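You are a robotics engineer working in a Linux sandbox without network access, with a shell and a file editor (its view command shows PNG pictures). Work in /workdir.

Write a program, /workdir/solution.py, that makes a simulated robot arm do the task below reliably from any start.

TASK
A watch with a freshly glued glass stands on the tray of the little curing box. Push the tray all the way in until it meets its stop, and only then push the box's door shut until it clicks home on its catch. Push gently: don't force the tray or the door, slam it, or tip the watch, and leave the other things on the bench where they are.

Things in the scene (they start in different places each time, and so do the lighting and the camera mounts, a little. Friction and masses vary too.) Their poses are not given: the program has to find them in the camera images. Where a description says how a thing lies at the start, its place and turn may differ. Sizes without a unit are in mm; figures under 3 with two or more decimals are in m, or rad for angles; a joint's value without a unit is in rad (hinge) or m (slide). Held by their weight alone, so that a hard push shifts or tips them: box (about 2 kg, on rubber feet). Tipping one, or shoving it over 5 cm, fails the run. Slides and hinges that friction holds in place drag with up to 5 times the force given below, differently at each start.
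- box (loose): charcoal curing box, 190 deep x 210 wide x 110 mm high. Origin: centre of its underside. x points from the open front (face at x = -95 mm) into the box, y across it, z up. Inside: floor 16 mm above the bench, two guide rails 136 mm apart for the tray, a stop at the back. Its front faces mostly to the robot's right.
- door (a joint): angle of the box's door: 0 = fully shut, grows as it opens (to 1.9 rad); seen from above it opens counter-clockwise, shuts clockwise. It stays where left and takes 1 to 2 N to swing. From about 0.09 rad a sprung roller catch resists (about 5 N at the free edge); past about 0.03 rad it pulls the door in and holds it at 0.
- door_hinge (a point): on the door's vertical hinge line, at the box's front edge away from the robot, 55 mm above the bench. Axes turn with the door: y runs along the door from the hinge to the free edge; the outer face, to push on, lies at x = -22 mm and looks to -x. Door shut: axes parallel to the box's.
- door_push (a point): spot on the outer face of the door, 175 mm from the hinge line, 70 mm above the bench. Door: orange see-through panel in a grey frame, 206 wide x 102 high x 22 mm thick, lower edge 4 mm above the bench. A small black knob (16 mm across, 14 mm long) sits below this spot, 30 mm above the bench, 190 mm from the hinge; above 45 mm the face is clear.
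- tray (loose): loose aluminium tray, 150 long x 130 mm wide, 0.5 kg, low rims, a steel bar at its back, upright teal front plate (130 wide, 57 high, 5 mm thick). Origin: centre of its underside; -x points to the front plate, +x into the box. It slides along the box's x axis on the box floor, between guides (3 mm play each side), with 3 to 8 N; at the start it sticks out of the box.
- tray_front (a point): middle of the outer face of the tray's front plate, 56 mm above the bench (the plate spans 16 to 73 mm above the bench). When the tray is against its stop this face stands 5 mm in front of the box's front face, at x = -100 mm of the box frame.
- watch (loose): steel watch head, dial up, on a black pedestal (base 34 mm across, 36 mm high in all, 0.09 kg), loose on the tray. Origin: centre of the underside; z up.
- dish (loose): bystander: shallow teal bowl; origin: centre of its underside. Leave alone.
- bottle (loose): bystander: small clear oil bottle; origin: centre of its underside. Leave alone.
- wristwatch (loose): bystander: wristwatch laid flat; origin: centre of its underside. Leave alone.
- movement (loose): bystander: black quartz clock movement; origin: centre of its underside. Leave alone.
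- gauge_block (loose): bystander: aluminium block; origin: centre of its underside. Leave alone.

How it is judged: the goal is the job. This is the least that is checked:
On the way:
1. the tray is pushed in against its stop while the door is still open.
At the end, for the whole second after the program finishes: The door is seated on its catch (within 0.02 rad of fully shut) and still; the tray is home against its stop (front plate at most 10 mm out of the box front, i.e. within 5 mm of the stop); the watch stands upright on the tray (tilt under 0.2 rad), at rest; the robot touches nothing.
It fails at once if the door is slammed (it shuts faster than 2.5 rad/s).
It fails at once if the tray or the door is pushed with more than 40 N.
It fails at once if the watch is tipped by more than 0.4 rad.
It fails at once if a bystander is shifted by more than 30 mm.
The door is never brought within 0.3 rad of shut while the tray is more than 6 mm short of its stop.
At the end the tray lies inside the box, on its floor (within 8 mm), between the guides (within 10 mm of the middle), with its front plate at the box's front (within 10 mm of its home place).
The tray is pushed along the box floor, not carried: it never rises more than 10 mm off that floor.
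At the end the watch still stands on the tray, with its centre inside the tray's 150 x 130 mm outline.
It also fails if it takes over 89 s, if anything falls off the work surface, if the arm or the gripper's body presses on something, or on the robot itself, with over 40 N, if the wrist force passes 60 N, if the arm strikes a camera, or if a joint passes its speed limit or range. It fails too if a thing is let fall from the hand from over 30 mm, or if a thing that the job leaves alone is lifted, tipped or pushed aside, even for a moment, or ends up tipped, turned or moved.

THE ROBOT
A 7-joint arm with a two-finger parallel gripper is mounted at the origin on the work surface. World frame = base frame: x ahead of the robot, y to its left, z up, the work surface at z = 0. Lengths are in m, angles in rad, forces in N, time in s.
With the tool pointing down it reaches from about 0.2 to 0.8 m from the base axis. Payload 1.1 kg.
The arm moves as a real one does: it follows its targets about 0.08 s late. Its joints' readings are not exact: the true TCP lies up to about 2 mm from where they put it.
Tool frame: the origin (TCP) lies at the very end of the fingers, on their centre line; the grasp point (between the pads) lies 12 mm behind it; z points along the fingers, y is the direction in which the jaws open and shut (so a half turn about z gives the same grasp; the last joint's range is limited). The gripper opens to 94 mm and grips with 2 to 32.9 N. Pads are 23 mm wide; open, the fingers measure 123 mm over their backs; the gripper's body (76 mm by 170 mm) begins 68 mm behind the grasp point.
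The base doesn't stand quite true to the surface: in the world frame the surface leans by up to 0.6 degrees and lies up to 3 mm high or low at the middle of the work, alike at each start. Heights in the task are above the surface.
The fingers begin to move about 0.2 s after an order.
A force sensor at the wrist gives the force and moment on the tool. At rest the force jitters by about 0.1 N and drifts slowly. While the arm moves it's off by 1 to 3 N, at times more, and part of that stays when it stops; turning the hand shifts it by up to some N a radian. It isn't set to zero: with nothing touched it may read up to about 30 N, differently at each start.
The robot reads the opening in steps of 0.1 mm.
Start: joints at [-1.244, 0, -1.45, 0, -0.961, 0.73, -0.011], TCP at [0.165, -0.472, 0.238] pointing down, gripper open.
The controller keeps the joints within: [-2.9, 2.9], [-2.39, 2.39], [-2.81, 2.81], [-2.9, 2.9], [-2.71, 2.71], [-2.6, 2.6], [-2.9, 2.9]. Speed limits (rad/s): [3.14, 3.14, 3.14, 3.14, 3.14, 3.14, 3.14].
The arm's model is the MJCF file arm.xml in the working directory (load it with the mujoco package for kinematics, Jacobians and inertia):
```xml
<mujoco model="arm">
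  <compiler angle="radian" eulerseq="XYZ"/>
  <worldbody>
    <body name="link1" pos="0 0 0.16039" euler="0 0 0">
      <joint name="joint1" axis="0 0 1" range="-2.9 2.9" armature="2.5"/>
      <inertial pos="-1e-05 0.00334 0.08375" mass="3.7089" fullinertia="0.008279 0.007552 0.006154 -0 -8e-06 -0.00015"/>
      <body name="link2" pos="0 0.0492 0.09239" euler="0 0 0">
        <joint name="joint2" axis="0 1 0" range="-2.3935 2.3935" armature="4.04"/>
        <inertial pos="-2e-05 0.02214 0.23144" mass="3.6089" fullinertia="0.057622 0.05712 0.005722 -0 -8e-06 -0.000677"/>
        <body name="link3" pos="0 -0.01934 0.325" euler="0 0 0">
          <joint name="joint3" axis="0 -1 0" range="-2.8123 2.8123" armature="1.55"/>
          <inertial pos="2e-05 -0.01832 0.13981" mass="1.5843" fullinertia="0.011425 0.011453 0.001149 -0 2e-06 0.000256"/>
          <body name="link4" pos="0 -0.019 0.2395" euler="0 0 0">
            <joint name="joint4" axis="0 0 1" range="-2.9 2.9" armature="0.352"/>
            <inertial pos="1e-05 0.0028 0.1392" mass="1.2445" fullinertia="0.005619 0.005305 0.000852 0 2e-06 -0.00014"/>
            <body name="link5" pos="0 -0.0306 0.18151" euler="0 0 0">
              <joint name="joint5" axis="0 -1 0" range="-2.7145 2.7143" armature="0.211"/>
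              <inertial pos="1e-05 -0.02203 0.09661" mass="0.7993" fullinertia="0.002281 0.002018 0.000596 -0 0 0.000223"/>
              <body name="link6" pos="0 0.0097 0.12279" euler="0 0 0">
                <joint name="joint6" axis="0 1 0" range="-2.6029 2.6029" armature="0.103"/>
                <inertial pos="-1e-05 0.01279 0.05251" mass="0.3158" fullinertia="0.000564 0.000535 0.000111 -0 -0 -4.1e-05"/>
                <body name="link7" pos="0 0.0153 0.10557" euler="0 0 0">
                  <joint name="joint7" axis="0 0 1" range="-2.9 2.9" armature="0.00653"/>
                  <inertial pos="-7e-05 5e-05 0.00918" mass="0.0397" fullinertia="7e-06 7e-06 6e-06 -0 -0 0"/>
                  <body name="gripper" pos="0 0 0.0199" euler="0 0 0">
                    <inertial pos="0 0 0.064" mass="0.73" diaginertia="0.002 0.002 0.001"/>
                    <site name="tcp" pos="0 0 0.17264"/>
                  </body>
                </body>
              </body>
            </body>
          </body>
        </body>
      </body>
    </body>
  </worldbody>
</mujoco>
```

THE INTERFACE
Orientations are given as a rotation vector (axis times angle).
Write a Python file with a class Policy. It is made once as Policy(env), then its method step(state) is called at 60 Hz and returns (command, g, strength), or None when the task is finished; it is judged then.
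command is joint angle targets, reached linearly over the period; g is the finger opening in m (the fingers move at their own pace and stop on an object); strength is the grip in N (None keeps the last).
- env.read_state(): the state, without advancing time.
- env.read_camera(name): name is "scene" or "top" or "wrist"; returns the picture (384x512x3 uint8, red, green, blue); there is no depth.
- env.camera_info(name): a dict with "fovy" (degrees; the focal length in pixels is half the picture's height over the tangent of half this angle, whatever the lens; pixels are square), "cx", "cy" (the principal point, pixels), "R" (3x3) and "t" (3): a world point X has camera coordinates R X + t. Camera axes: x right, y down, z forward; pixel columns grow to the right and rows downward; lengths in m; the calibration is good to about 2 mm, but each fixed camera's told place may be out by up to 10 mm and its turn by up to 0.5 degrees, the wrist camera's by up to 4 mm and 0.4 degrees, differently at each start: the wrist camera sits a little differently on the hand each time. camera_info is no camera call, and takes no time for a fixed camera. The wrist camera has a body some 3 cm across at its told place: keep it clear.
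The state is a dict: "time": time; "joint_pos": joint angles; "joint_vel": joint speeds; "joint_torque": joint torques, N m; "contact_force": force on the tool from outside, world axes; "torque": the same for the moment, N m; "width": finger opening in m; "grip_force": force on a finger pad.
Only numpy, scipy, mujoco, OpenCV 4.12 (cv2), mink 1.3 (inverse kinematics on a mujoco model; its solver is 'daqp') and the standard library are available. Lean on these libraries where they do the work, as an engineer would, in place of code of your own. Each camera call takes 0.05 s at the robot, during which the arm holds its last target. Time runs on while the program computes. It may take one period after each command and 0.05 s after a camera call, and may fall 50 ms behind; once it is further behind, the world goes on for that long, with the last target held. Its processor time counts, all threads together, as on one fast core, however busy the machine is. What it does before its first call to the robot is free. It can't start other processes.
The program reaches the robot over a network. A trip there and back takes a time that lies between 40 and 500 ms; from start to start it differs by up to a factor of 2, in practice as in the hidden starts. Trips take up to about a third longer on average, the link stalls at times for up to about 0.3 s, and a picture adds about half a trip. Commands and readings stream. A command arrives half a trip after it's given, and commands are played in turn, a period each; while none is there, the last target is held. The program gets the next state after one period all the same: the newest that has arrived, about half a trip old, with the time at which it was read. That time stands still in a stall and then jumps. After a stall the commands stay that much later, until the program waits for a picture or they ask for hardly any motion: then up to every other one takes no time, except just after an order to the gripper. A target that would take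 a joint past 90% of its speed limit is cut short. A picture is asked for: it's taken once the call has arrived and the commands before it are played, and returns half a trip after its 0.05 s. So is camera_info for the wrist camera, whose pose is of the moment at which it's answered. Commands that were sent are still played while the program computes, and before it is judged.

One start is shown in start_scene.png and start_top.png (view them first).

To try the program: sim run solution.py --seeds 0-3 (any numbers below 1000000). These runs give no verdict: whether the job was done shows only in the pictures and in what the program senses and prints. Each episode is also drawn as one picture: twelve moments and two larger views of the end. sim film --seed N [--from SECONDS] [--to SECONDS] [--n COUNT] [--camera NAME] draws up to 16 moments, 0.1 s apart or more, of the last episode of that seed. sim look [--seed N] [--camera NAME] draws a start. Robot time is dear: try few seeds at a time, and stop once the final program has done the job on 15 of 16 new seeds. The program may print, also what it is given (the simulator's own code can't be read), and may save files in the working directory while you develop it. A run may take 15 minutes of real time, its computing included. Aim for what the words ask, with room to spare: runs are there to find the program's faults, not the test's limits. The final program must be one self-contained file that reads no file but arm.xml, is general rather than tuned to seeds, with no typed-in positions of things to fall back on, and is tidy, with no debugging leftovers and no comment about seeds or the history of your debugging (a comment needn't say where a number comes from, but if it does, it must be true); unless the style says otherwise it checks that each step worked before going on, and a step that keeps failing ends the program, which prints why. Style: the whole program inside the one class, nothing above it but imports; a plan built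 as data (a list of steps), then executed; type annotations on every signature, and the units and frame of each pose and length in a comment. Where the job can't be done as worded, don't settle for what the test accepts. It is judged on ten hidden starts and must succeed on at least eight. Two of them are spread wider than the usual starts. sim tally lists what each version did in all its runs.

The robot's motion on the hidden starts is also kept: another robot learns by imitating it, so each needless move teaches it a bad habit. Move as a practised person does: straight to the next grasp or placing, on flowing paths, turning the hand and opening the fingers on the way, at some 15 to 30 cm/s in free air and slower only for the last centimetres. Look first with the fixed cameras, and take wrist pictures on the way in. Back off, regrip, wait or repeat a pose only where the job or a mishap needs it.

View /workdir/start_scene.png

View /workdir/start_top.png

```bash
cd /workdir; ls -la; sim --help; sim run --help; sim look --help; sim film --help; nproc; python -V
```

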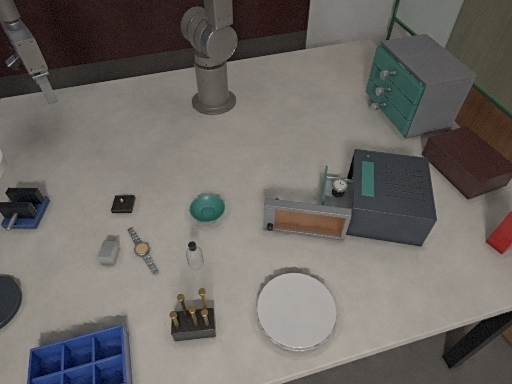

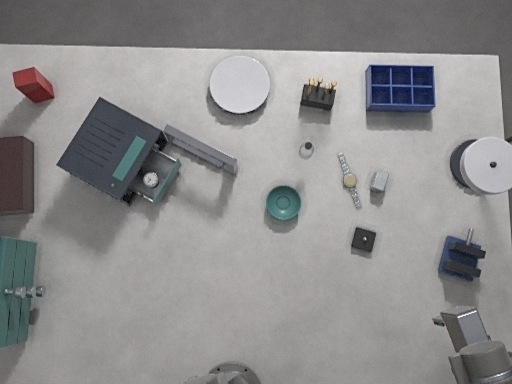

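```text
total 524
drwxr-xr-x  3 agent agent   4096 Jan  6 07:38 .
drwxr-xr-x 23 root  root    4096 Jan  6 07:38 ..
-rw-r--r--  1 agent agent   2389 Jan  1  1970 arm.xml
drwxr-xr-x  2 agent agent   4096 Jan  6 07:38 pics
-rw-r--r--  1 agent agent 262578 Jan  1  1970 start_scene.png
-rw-r--r--  1 agent agent 252298 Jan  1  1970 start_top.png
usage: sim [-h] {run,look,film,tally} ...

positional arguments:
  {run,look,film,tally}

options:
  -h, --help            show this help message and exit
usage: sim run [-h] [--seeds SEEDS] [--film] program

positional arguments:
  program

options:
  -h, --help     show this help message and exit
  --seeds SEEDS
  --film
usage: sim look [-h] [--seed SEED] [--camera CAMERA]

options:
  -h, --help       show this help message and exit
  --seed SEED
  --camera CAMERA
usage: sim film [-h] [--seed SEED] [--from START] [--to STOP] [--n N]
                [--camera CAMERA]

options:
  -h, --help       show this help message and exit
  --seed SEED
  --from START
  --to STOP
  --n N
  --camera CAMERA
4
Python 3.13.15
```

```bash
cd /workdir; ls pics; time sim look --seed 1; sim look --seed 1 --camera top;  sim look --seed 1 --camera wrist; ls pics; sim tally
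```

```text
picture: /workdir/pics/look_1.png
picture: /workdir/pics/look_2.png
picture: /workdir/pics/look_3.png
look_1.png
look_2.png
look_3.png
no runs yet

real	0m2.871s
user	0m0.041s
sys	0m0.016s
```

```bash
cd /workdir; mkdir -p data; cat > grab.py <<'E'
import numpy as np, cv2, pickle, time, os
class Policy:
    def __init__(s, env):
        d={}
        for n in ('scene','top','wrist'):
            t0=env.read_state()['time']
            d[n]=env.read_camera(n); d[n+'_info']=env.camera_info(n)
            print(n,d[n+'_info'],env.read_state()['time']-t0)
        d['state']=env.read_state(); print(d['state'])
        pickle.dump(d,open('/workdir/data/s_%d.pkl'%(time.time()*1000),'wb'))
    def step(s,st): return None
E
time sim run grab.py --seeds 0-1; ls data pics
```

View /workdir/pics/look_2.png

View /workdir/pics/look_3.png

```text
seed 0: ran (2.89 s)
  peaks (forces smoothed over 0.04 s; joint_speed as a share of its limit): {'wrist_N': 0.02, 'joint_speed': 0.0}
  printed:
    scene {'fovy': 53.60854592814848, 'cx': 248.36499405231555, 'cy': 195.59651105109222, 'R': array([[ 0.24749639,  0.96877508,  0.01484513],
           [ 0.7430019 , -0.17993899, -0.6446473 ],
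           [-0.62184702,  0.17057784, -0.76433597]]), 't': array([-0.10869664, -0.34699872,  1.37321334])} 0.2667
    top {'fovy': 41.68914320265634, 'cx': 250.40202430172172, 'cy': 189.20173539647584, 'R': array([[-0.02602355, -0.99961009, -0.01012153],
           [-0.97673734,  0.02758136, -0.21265803],
           [ 0.21285428,  0.00435196, -0.97707426]]), 't': array([-0.02364441,  0.54263639,  1.25312245])} 0.5083
    wrist {'fovy': 68.60191142407487, 'cx': 252.06953461851288, 'cy': 188.83126085139352, 'R': array([[-9.43747985e-01, -3.30664753e-01,  7.49958911e-04],
           [-3.15180099e-01,  9.00234653e-01,  3.00398192e-01],
           [-1.00006233e-01,  2.83263816e-01, -9.53813590e-01]]), 't': array([0.02253068, 0.4369861 , 0.54622448])} 0.6916999999999999
    {'time': 1.4667, 'joint_pos': array([-1.24449289e+00,  9.59643756e-04, -1.45152163e+00,  8.10328568e-05,
           -9.61300620e-01,  7.29589476e-01, -1.04947342e-02]), 'joint_vel': array([ 5.21953342e-04,  3.31908134e-04, -2.41979011e-05, -5.74518490e-04,
           -1.28270421e-03, -1.13332649e-03, -1.82209098e-04]), 'joint_torque': array([-1.18925572e-01, -2.26212420e+01,  2.29839524e+01, -4.75611309e-01,
            1.36234136e+00, -1.53756742e-02, -1.58019152e-02]), 'contact_force': array([ 2.17296181,  4.25322354, -6.949943  ]), 'torque': array([ 0.14569157, -0.1442779 , -0.03601938]), 'grip_force': 0.0, 'width': 0.094017}
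seed 1: ran (2.68 s)
  peaks (forces smoothed over 0.04 s; joint_speed as a share of its limit): {'wrist_N': 0.02, 'joint_speed': 0.0}
  printed:
    scene {'fovy': 53.60854592814848, 'cx': 248.36499405231555, 'cy': 195.59651105109222, 'R': array([[ 0.28636064,  0.95796329,  0.01743338],
           [ 0.71880356, -0.20276778, -0.66498621],
           [-0.63349745,  0.20295705, -0.74665214]]), 't': array([-0.13867208, -0.3425459 ,  1.3534428 ])} 0.2583
    top {'fovy': 41.68914320265634, 'cx': 250.40202430172172, 'cy': 189.20173539647584, 'R': array([[-0.03739378, -0.99910357, -0.01984355],
           [-0.97479514,  0.04084021, -0.21933195],
           [ 0.21994575,  0.01114175, -0.97544848]]), 't': array([0.00383855, 0.53313226, 1.27164988])} 0.3667
    wrist {'fovy': 68.60191142407487, 'cx': 252.06953461851288, 'cy': 188.83126085139352, 'R': array([[-9.43747922e-01, -3.30664931e-01,  7.49770475e-04],
           [-3.15180331e-01,  9.00234599e-01,  3.00398113e-01],
           [-1.00006091e-01,  2.83263782e-01, -9.53813615e-01]]), 't': array([0.02253272, 0.43698681, 0.5462227 ])} 0.6416999999999999
    {'time': 1.2667, 'joint_pos': array([-1.24450368e+00,  9.66513553e-04, -1.45152765e+00,  1.04187494e-04,
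           -9.61305671e-01,  7.29609672e-01, -1.04973045e-02]), 'joint_vel': array([ 2.63556014e-04, -2.18148988e-05, -4.30285376e-04,  6.90540640e-04,
           -1.87515246e-03, -1.22113278e-03, -2.54210983e-04]), 'joint_torque': array([-1.12453699e-01, -2.26209775e+01,  2.29814301e+01, -4.77021558e-01,
            1.36629019e+00, -6.89521128e-03, -7.22628437e-04]), 'contact_force': array([ 0.5507895 , -4.09773932, -1.60411275]), 'torque': array([-0.04609761, -0.00643565, -0.01221515]), 'grip_force': 0.0, 'width': 0.094017}
2 run
data:
s_1799221175256.pkl
s_1799221176659.pkl

pics:
look_1.png
look_2.png
look_3.png

real	0m5.668s
user	0m0.027s
sys	0m0.008s
```

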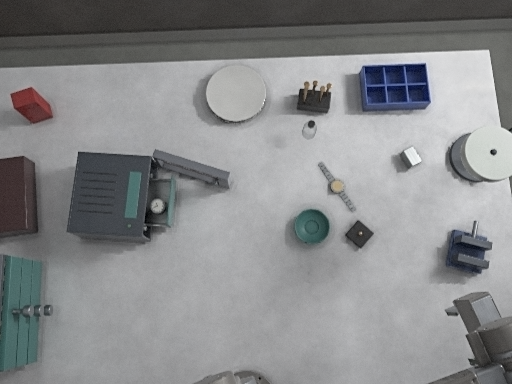

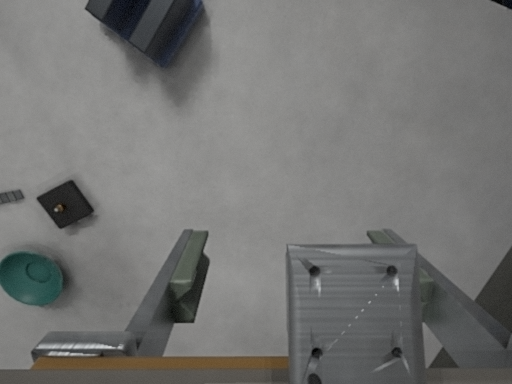

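```bash
cd /workdir; for s in $(seq 2 21); do sim look --seed $s --camera top >/dev/null; done; ls pics | wc -l; python -c "
import cv2,numpy as np
ims=[cv2.imread('pics/look_%d.png'%i)[20:340,0:400] for i in range(4,24)]
cv2.imwrite('m.png',np.vstack([np.hstack(ims[i*5:i*5+5]) for i in range(4)]))
"
```

View /workdir/m.png

```text
23
```

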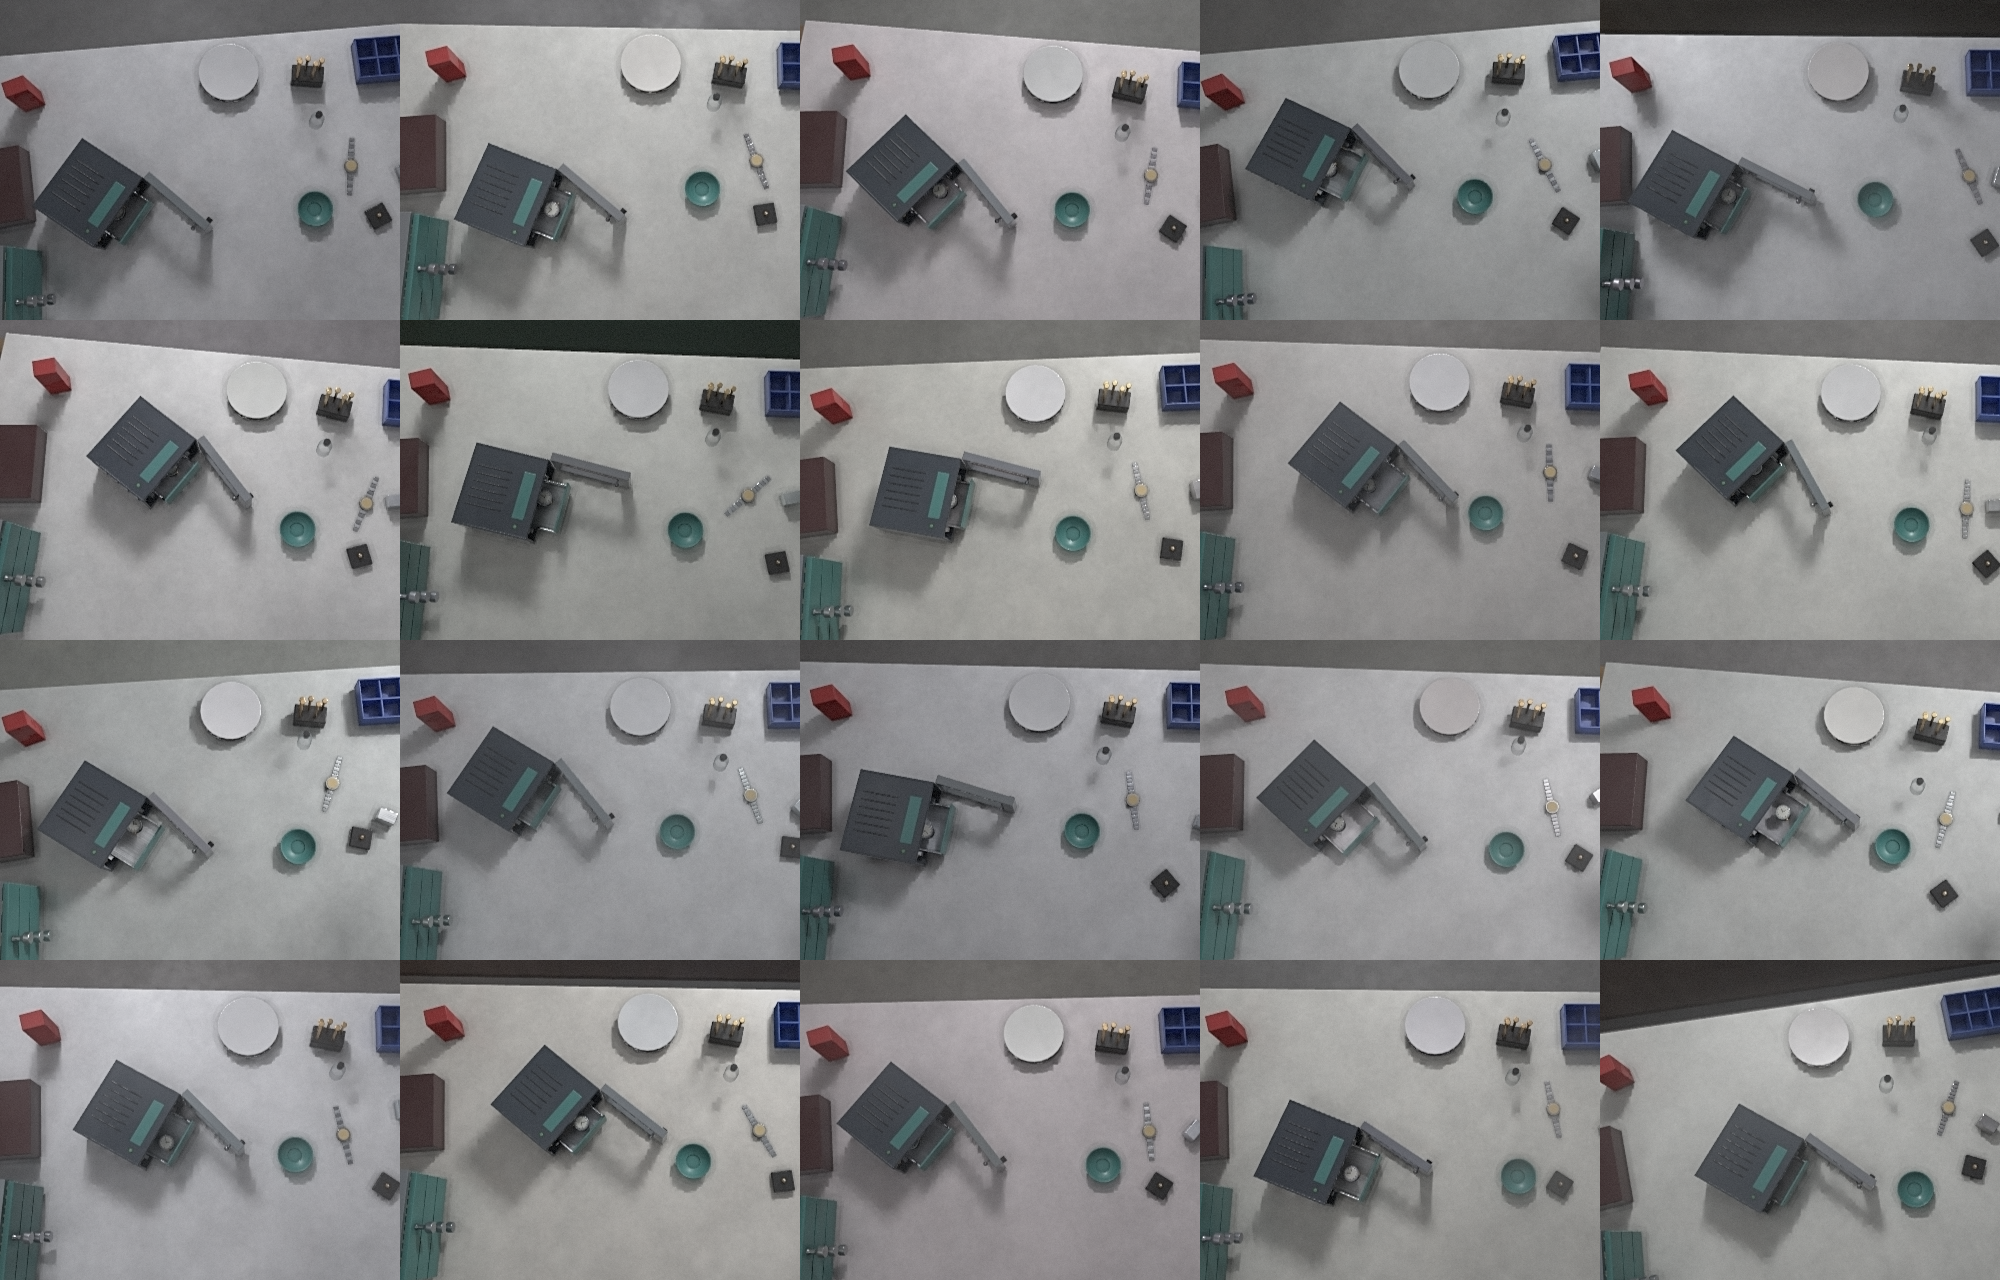

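```bash
cd /workdir; mv data/s_*5256.pkl data/s0.pkl; mv data/s_*6659.pkl data/s1.pkl; cat > grab.py <<'E'
import numpy as np, cv2, pickle, time, os
class Policy:
    def __init__(s, env):
        d={}
        for n in ('scene','top'):
            d[n]=env.read_camera(n); d[n+'_info']=env.camera_info(n)
        pickle.dump(d,open('/workdir/data/new.pkl','wb'))
    def step(s,st): return None
E
for s in $(seq 2 15); do sim run grab.py --seeds $s >/dev/null; mv data/new.pkl data/s$s.pkl; done
python -c "
import cv2,numpy as np,pickle
r=[]
for i in (0,2,7):
  d=pickle.load(open('data/s%d.pkl'%i,'rb'))
  for n in ('scene','top'): I=d[n+'_info']; print(n,-I['R'].T@I['t'])
  a=cv2.resize(d['top'][80:280,20:280,::-1],None,fx=3.5,fy=3.5,interpolation=cv2.INTER_CUBIC)
  b=cv2.resize(d['scene'][100:300,220:480,::-1],None,fx=3.5,fy=3.5,interpolation=cv2.INTER_CUBIC)
  r.append(np.hstack([a,b]))
cv2.imwrite('m.png',np.vstack(r))
"
```

View /workdir/m.png

```text
scene [ 1.143336   -0.21130527  0.78518018]
top [ 0.24014429 -0.03210653  1.35743805]
scene [ 1.15674683 -0.18186047  0.80946085]
top [ 0.25504274 -0.01713784  1.3673853 ]
scene [ 1.13198819 -0.20494343  0.78583809]
top [ 0.23599198 -0.04353552  1.34238823]
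```

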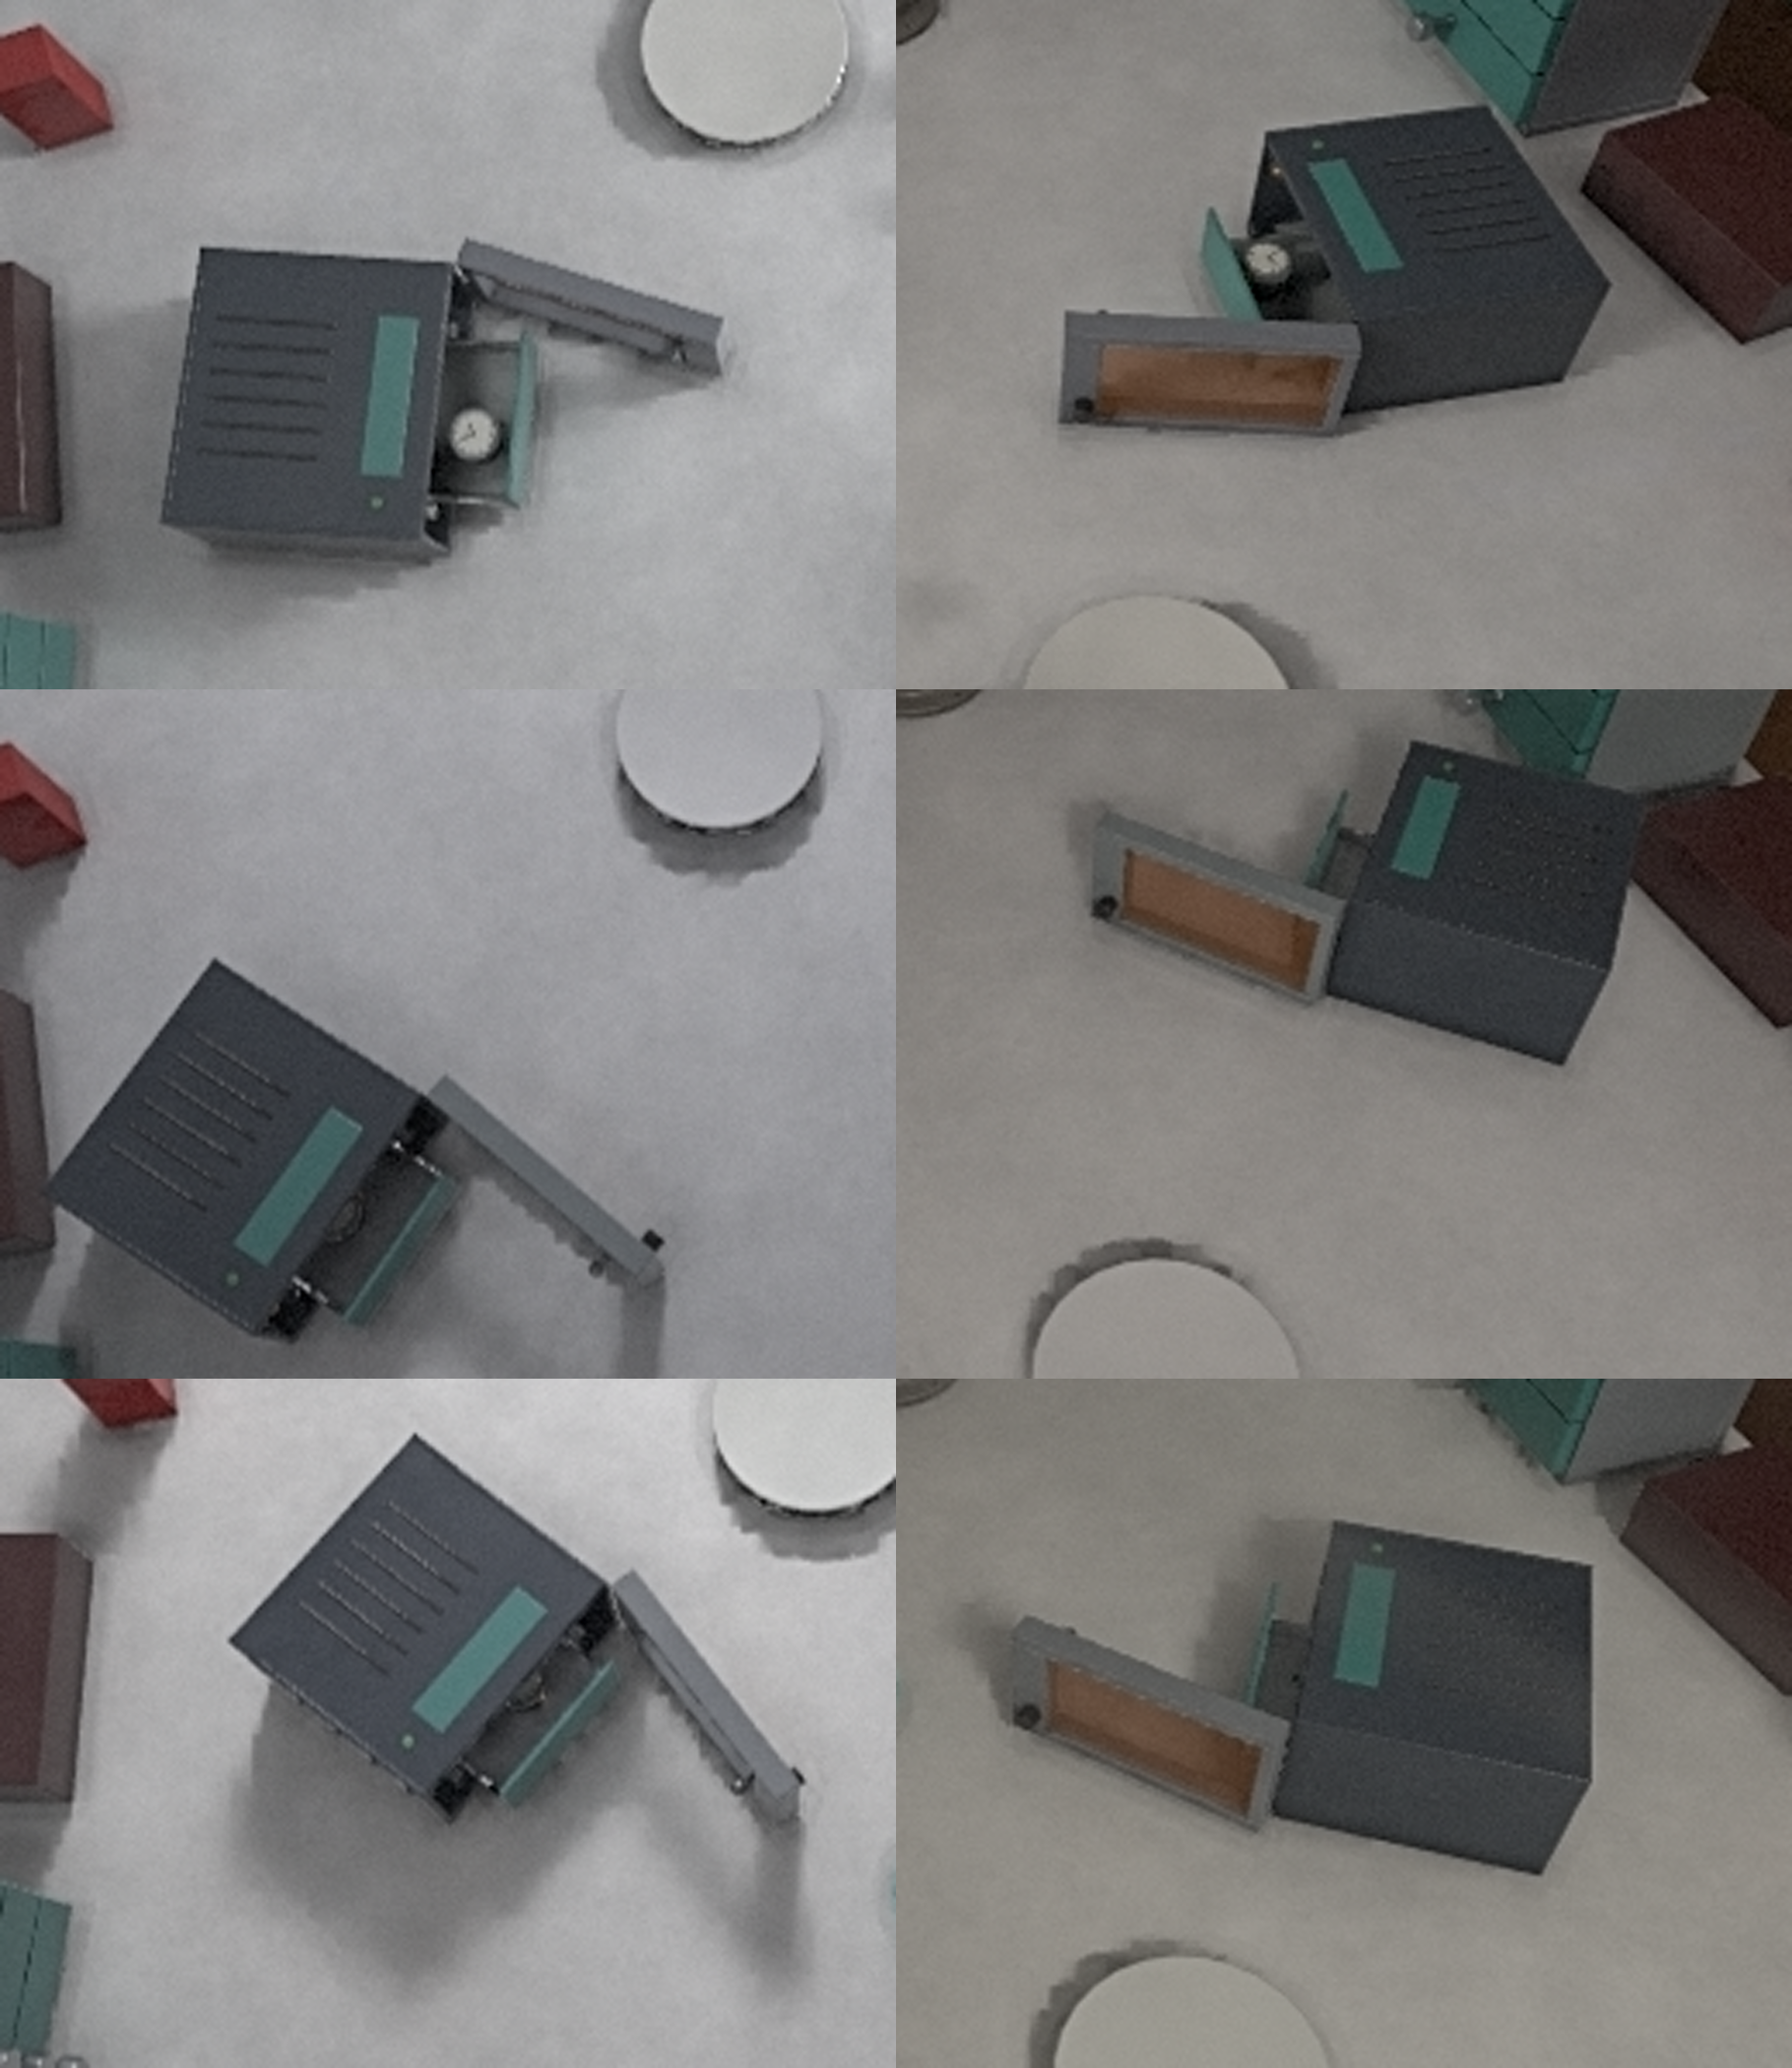

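```bash
cd /workdir; python -c "
import cv2,numpy as np,pickle,mujoco
np.set_printoptions(precision=4,suppress=True)
m=mujoco.MjModel.from_xml_path('arm.xml');d=mujoco.MjData(m)
for i in (0,1):
  D=pickle.load(open('data/s%d.pkl'%i,'rb'))
  d.qpos[:]=D['state']['joint_pos'];mujoco.mj_kinematics(m,d)
  p=d.site_xpos[0];R=d.site_xmat[0].reshape(3,3);I=D['wrist_info']
  print(p,R);print(R.T@(-I['R'].T@I['t']-p),R.T@I['R'].T)
a=cv2.resize(D['scene'][0:128,0:128,::-1],None,fx=6,fy=6,interpolation=cv2.INTER_CUBIC)
b=cv2.resize(D['top'][256:,384:,::-1],None,fx=6,fy=6,interpolation=cv2.INTER_CUBIC)
cv2.imwrite('m.png',np.hstack([a,b]))
"; sim film --seed 1 --n 2; sim film --seed 1 --n 2 --camera foo
```

View /workdir/m.png

```text
[ 0.1651 -0.4715  0.2377] [[-0.3305  0.9438 -0.0005]
 [ 0.9438  0.3305  0.0018]
 [ 0.0018  0.0001 -1.    ]]
[-0.0811  0.0229 -0.1522] [[-0.0002  0.9544  0.2987]
 [-1.      0.0001 -0.0009]
 [-0.0009 -0.2987  0.9544]]
[ 0.1651 -0.4715  0.2377] [[-0.3305  0.9438 -0.0005]
 [ 0.9438  0.3305  0.0017]
 [ 0.0018  0.0001 -1.    ]]
[-0.0811  0.0229 -0.1522] [[-0.0002  0.9543  0.2987]
 [-1.      0.0001 -0.0009]
 [-0.0008 -0.2987  0.9543]]
picture: /workdir/pics/part_0_1.png
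refused: cameras: scene, top, wrist
```

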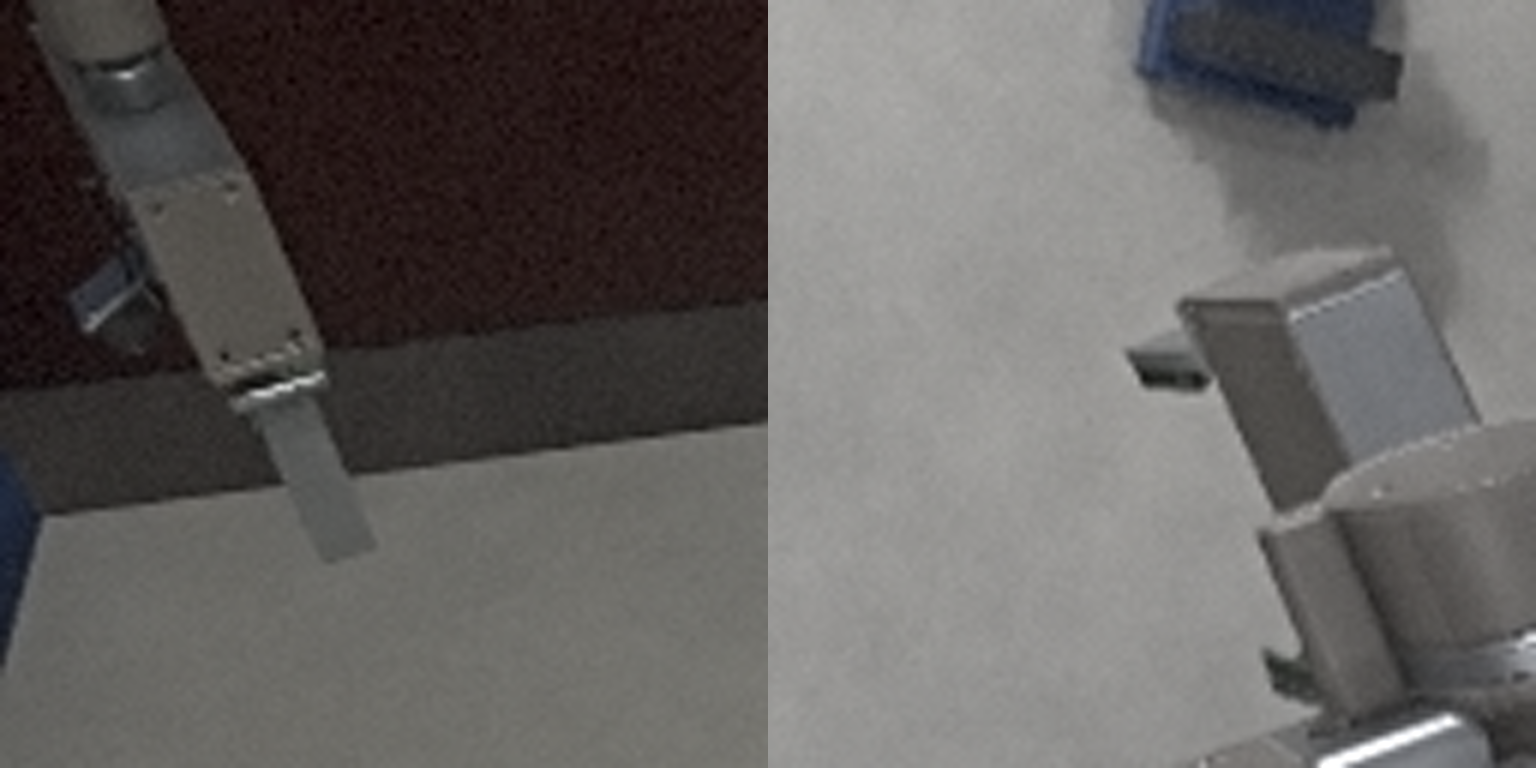

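```bash
cd /workdir; cat > meas.py <<'E'
import cv2,numpy as np,pickle
np.set_printoptions(precision=4,suppress=True)
def proj(I,X):
    f=192/np.tan(np.radians(I['fovy'])/2);c=X@I['R'].T+I['t'];return c[...,:2]/c[...,2:]*f+[I['cx'],I['cy']]
def back(I,uv,z):
    f=192/np.tan(np.radians(I['fovy'])/2);d=np.c_[(uv-[I['cx'],I['cy']])/f,np.ones(len(uv))]@I['R'];o=-I['R'].T@I['t']
    return o+d*((z-o[2])/d[:,2:])
if __name__=='__main__':
  acc={'top':[],'scene':[]}
  for i in range(16):
    D=pickle.load(open('data/s%d.pkl'%i,'rb'))
    for n in ('top','scene'):
        im=cv2.GaussianBlur(D[n].astype(np.float32),(0,0),.7);I=D[n+'_info']
        t=(im[...,1]-im[...,0])/(im.sum(2)/3+10)
        N,L,S,_=cv2.connectedComponentsWithStats((t>.18).astype(np.uint8))
        for k in range(1,N):
            if S[k,4]<100: continue
            P=back(I,np.argwhere(L==k)[:,::-1].astype(float),.11)[:,:2]
            c=P.mean(0);w,V=np.linalg.eigh(np.cov(P.T));s=np.sqrt(12*w)
            if .105<s[1]<.135 and .026<s[0]<.042:
                a=V[:,0]*np.sign(V[1,0]);print(i,n,c,s,np.degrees(np.arctan2(a[1],a[0])),t[L==k].mean(),im[L==k].mean(0))
                u,v=np.meshgrid(np.arange(-150,250)/1e3,np.arange(-150,150)/1e3)
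                X=np.dstack([c[0]+u*a[0]-v*a[1],c[1]+u*a[1]+v*a[0],u*0+.11])
                acc[n].append(cv2.remap(D[n],proj(I,X).astype(np.float32),None,cv2.INTER_CUBIC))
  o=np.hstack([np.mean(acc[n],0) for n in acc])[...,::-1]
  cv2.imwrite('m.png',cv2.resize(o*1.5,None,fx=2,fy=2))
E
python meas.py
```

View /workdir/m.png

```text
0 top [0.5204 0.2829] [0.033  0.1199] 84.27807767463264 0.2677332 [ 78.5238 107.5207 106.5376]
0 scene [0.5321 0.267 ] [0.0401 0.1291] 83.15388095098548 0.34309256 [52.2647 80.6409 77.8135]
1 top [0.4861 0.2547] [0.0351 0.1204] 48.86710265325347 0.27439165 [ 84.7838 117.0941 116.9144]
2 top [0.4801 0.3365] [0.0357 0.1212] 52.012934642100866 0.27943745 [62.7109 88.1536 88.9325]
2 scene [0.4636 0.3396] [0.0384 0.1325] 52.27143187703163 0.3454948 [46.4805 72.3284 69.1299]
3 top [0.4202 0.2925] [0.0346 0.1199] 70.61795937675464 0.27414936 [ 81.4478 112.5039 112.2211]
4 top [0.4651 0.3153] [0.0343 0.1171] 51.04219175728186 0.2700902 [ 76.2504 104.9603 104.5885]
4 scene [0.4528 0.3225] [0.0386 0.1341] 51.93003850758266 0.33936423 [49.7521 76.3881 73.2251]
5 top [0.5834 0.2948] [0.0357 0.1211] 59.02376616694821 0.2783577 [63.6012 89.2082 89.4967]
6 top [0.4647 0.3278] [0.0332 0.1187] 62.6380223263329 0.26268682 [ 73.5212 100.3964 100.6251]
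6 scene [0.467  0.3325] [0.0384 0.129 ] 62.76543152477884 0.33395997 [53.6862 81.4622 77.9106]
7 top [0.574  0.2253] [0.0342 0.1207] 57.387220450823314 0.26862502 [ 83.7437 114.9433 116.1318]
7 scene [0.5726 0.2305] [0.0335 0.1202] 56.297512429369675 0.29075995 [62.3793 88.243  84.1353]
8 top [0.5035 0.2715] [0.0354 0.1198] 78.04126372980947 0.28018296 [68.6192 96.0377 95.4756]
8 scene [0.5172 0.2697] [0.0387 0.1276] 77.15630704138314 0.3364447 [54.4194 82.6982 78.9682]
9 top [0.5398 0.2577] [0.0355 0.1225] 77.40470111091666 0.2837486 [ 78.864  110.4027 109.6906]
9 scene [0.5175 0.2605] [0.0389 0.1313] 76.8452504615855 0.34217727 [59.4404 90.8573 87.7282]
10 top [0.5589 0.193 ] [0.0325 0.116 ] 54.013414864019616 0.25723878 [ 78.3891 106.0509 106.1342]
10 scene [0.5605 0.2009] [0.0371 0.127 ] 54.2329168888421 0.32969213 [60.3372 90.4229 87.3617]
11 top [0.578  0.2609] [0.0361 0.1202] 49.84699727887736 0.2833597 [ 75.5347 105.8276 104.9379]
11 scene [0.5819 0.2528] [0.0371 0.1296] 50.37760907396379 0.34970632 [54.5001 84.4085 81.1999]
12 top [0.5141 0.3182] [0.0337 0.1193] 55.044054597010394 0.26743135 [ 79.4688 108.9001 108.9934]
12 scene [0.5179 0.3088] [0.0391 0.1336] 55.10309197633904 0.36030263 [46.6908 74.3808 71.4878]
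13 top [0.5866 0.3151] [0.0344 0.1199] 58.457955245854414 0.26677287 [70.0092 96.3137 96.8568]
13 scene [0.5722 0.3084] [0.0395 0.1339] 58.038359428844586 0.35737097 [47.8537 75.8359 73.4972]
14 top [0.4741 0.3207] [0.0302 0.1169] 81.10182813038536 0.24380074 [70.4567 94.0239 94.3824]
14 scene [0.4698 0.3199] [0.0381 0.1251] 79.76560431848591 0.3101901 [52.9351 77.6113 73.6852]
15 top [0.5093 0.3027] [0.0273 0.116 ] 50.448662722367835 0.22972146 [ 84.9501 110.6495 109.6576]
[ WARN:0@0.855] global loadsave.cpp:1063 imwrite_ Unsupported depth image for selected encoder is fallbacked to CV_8U.
```

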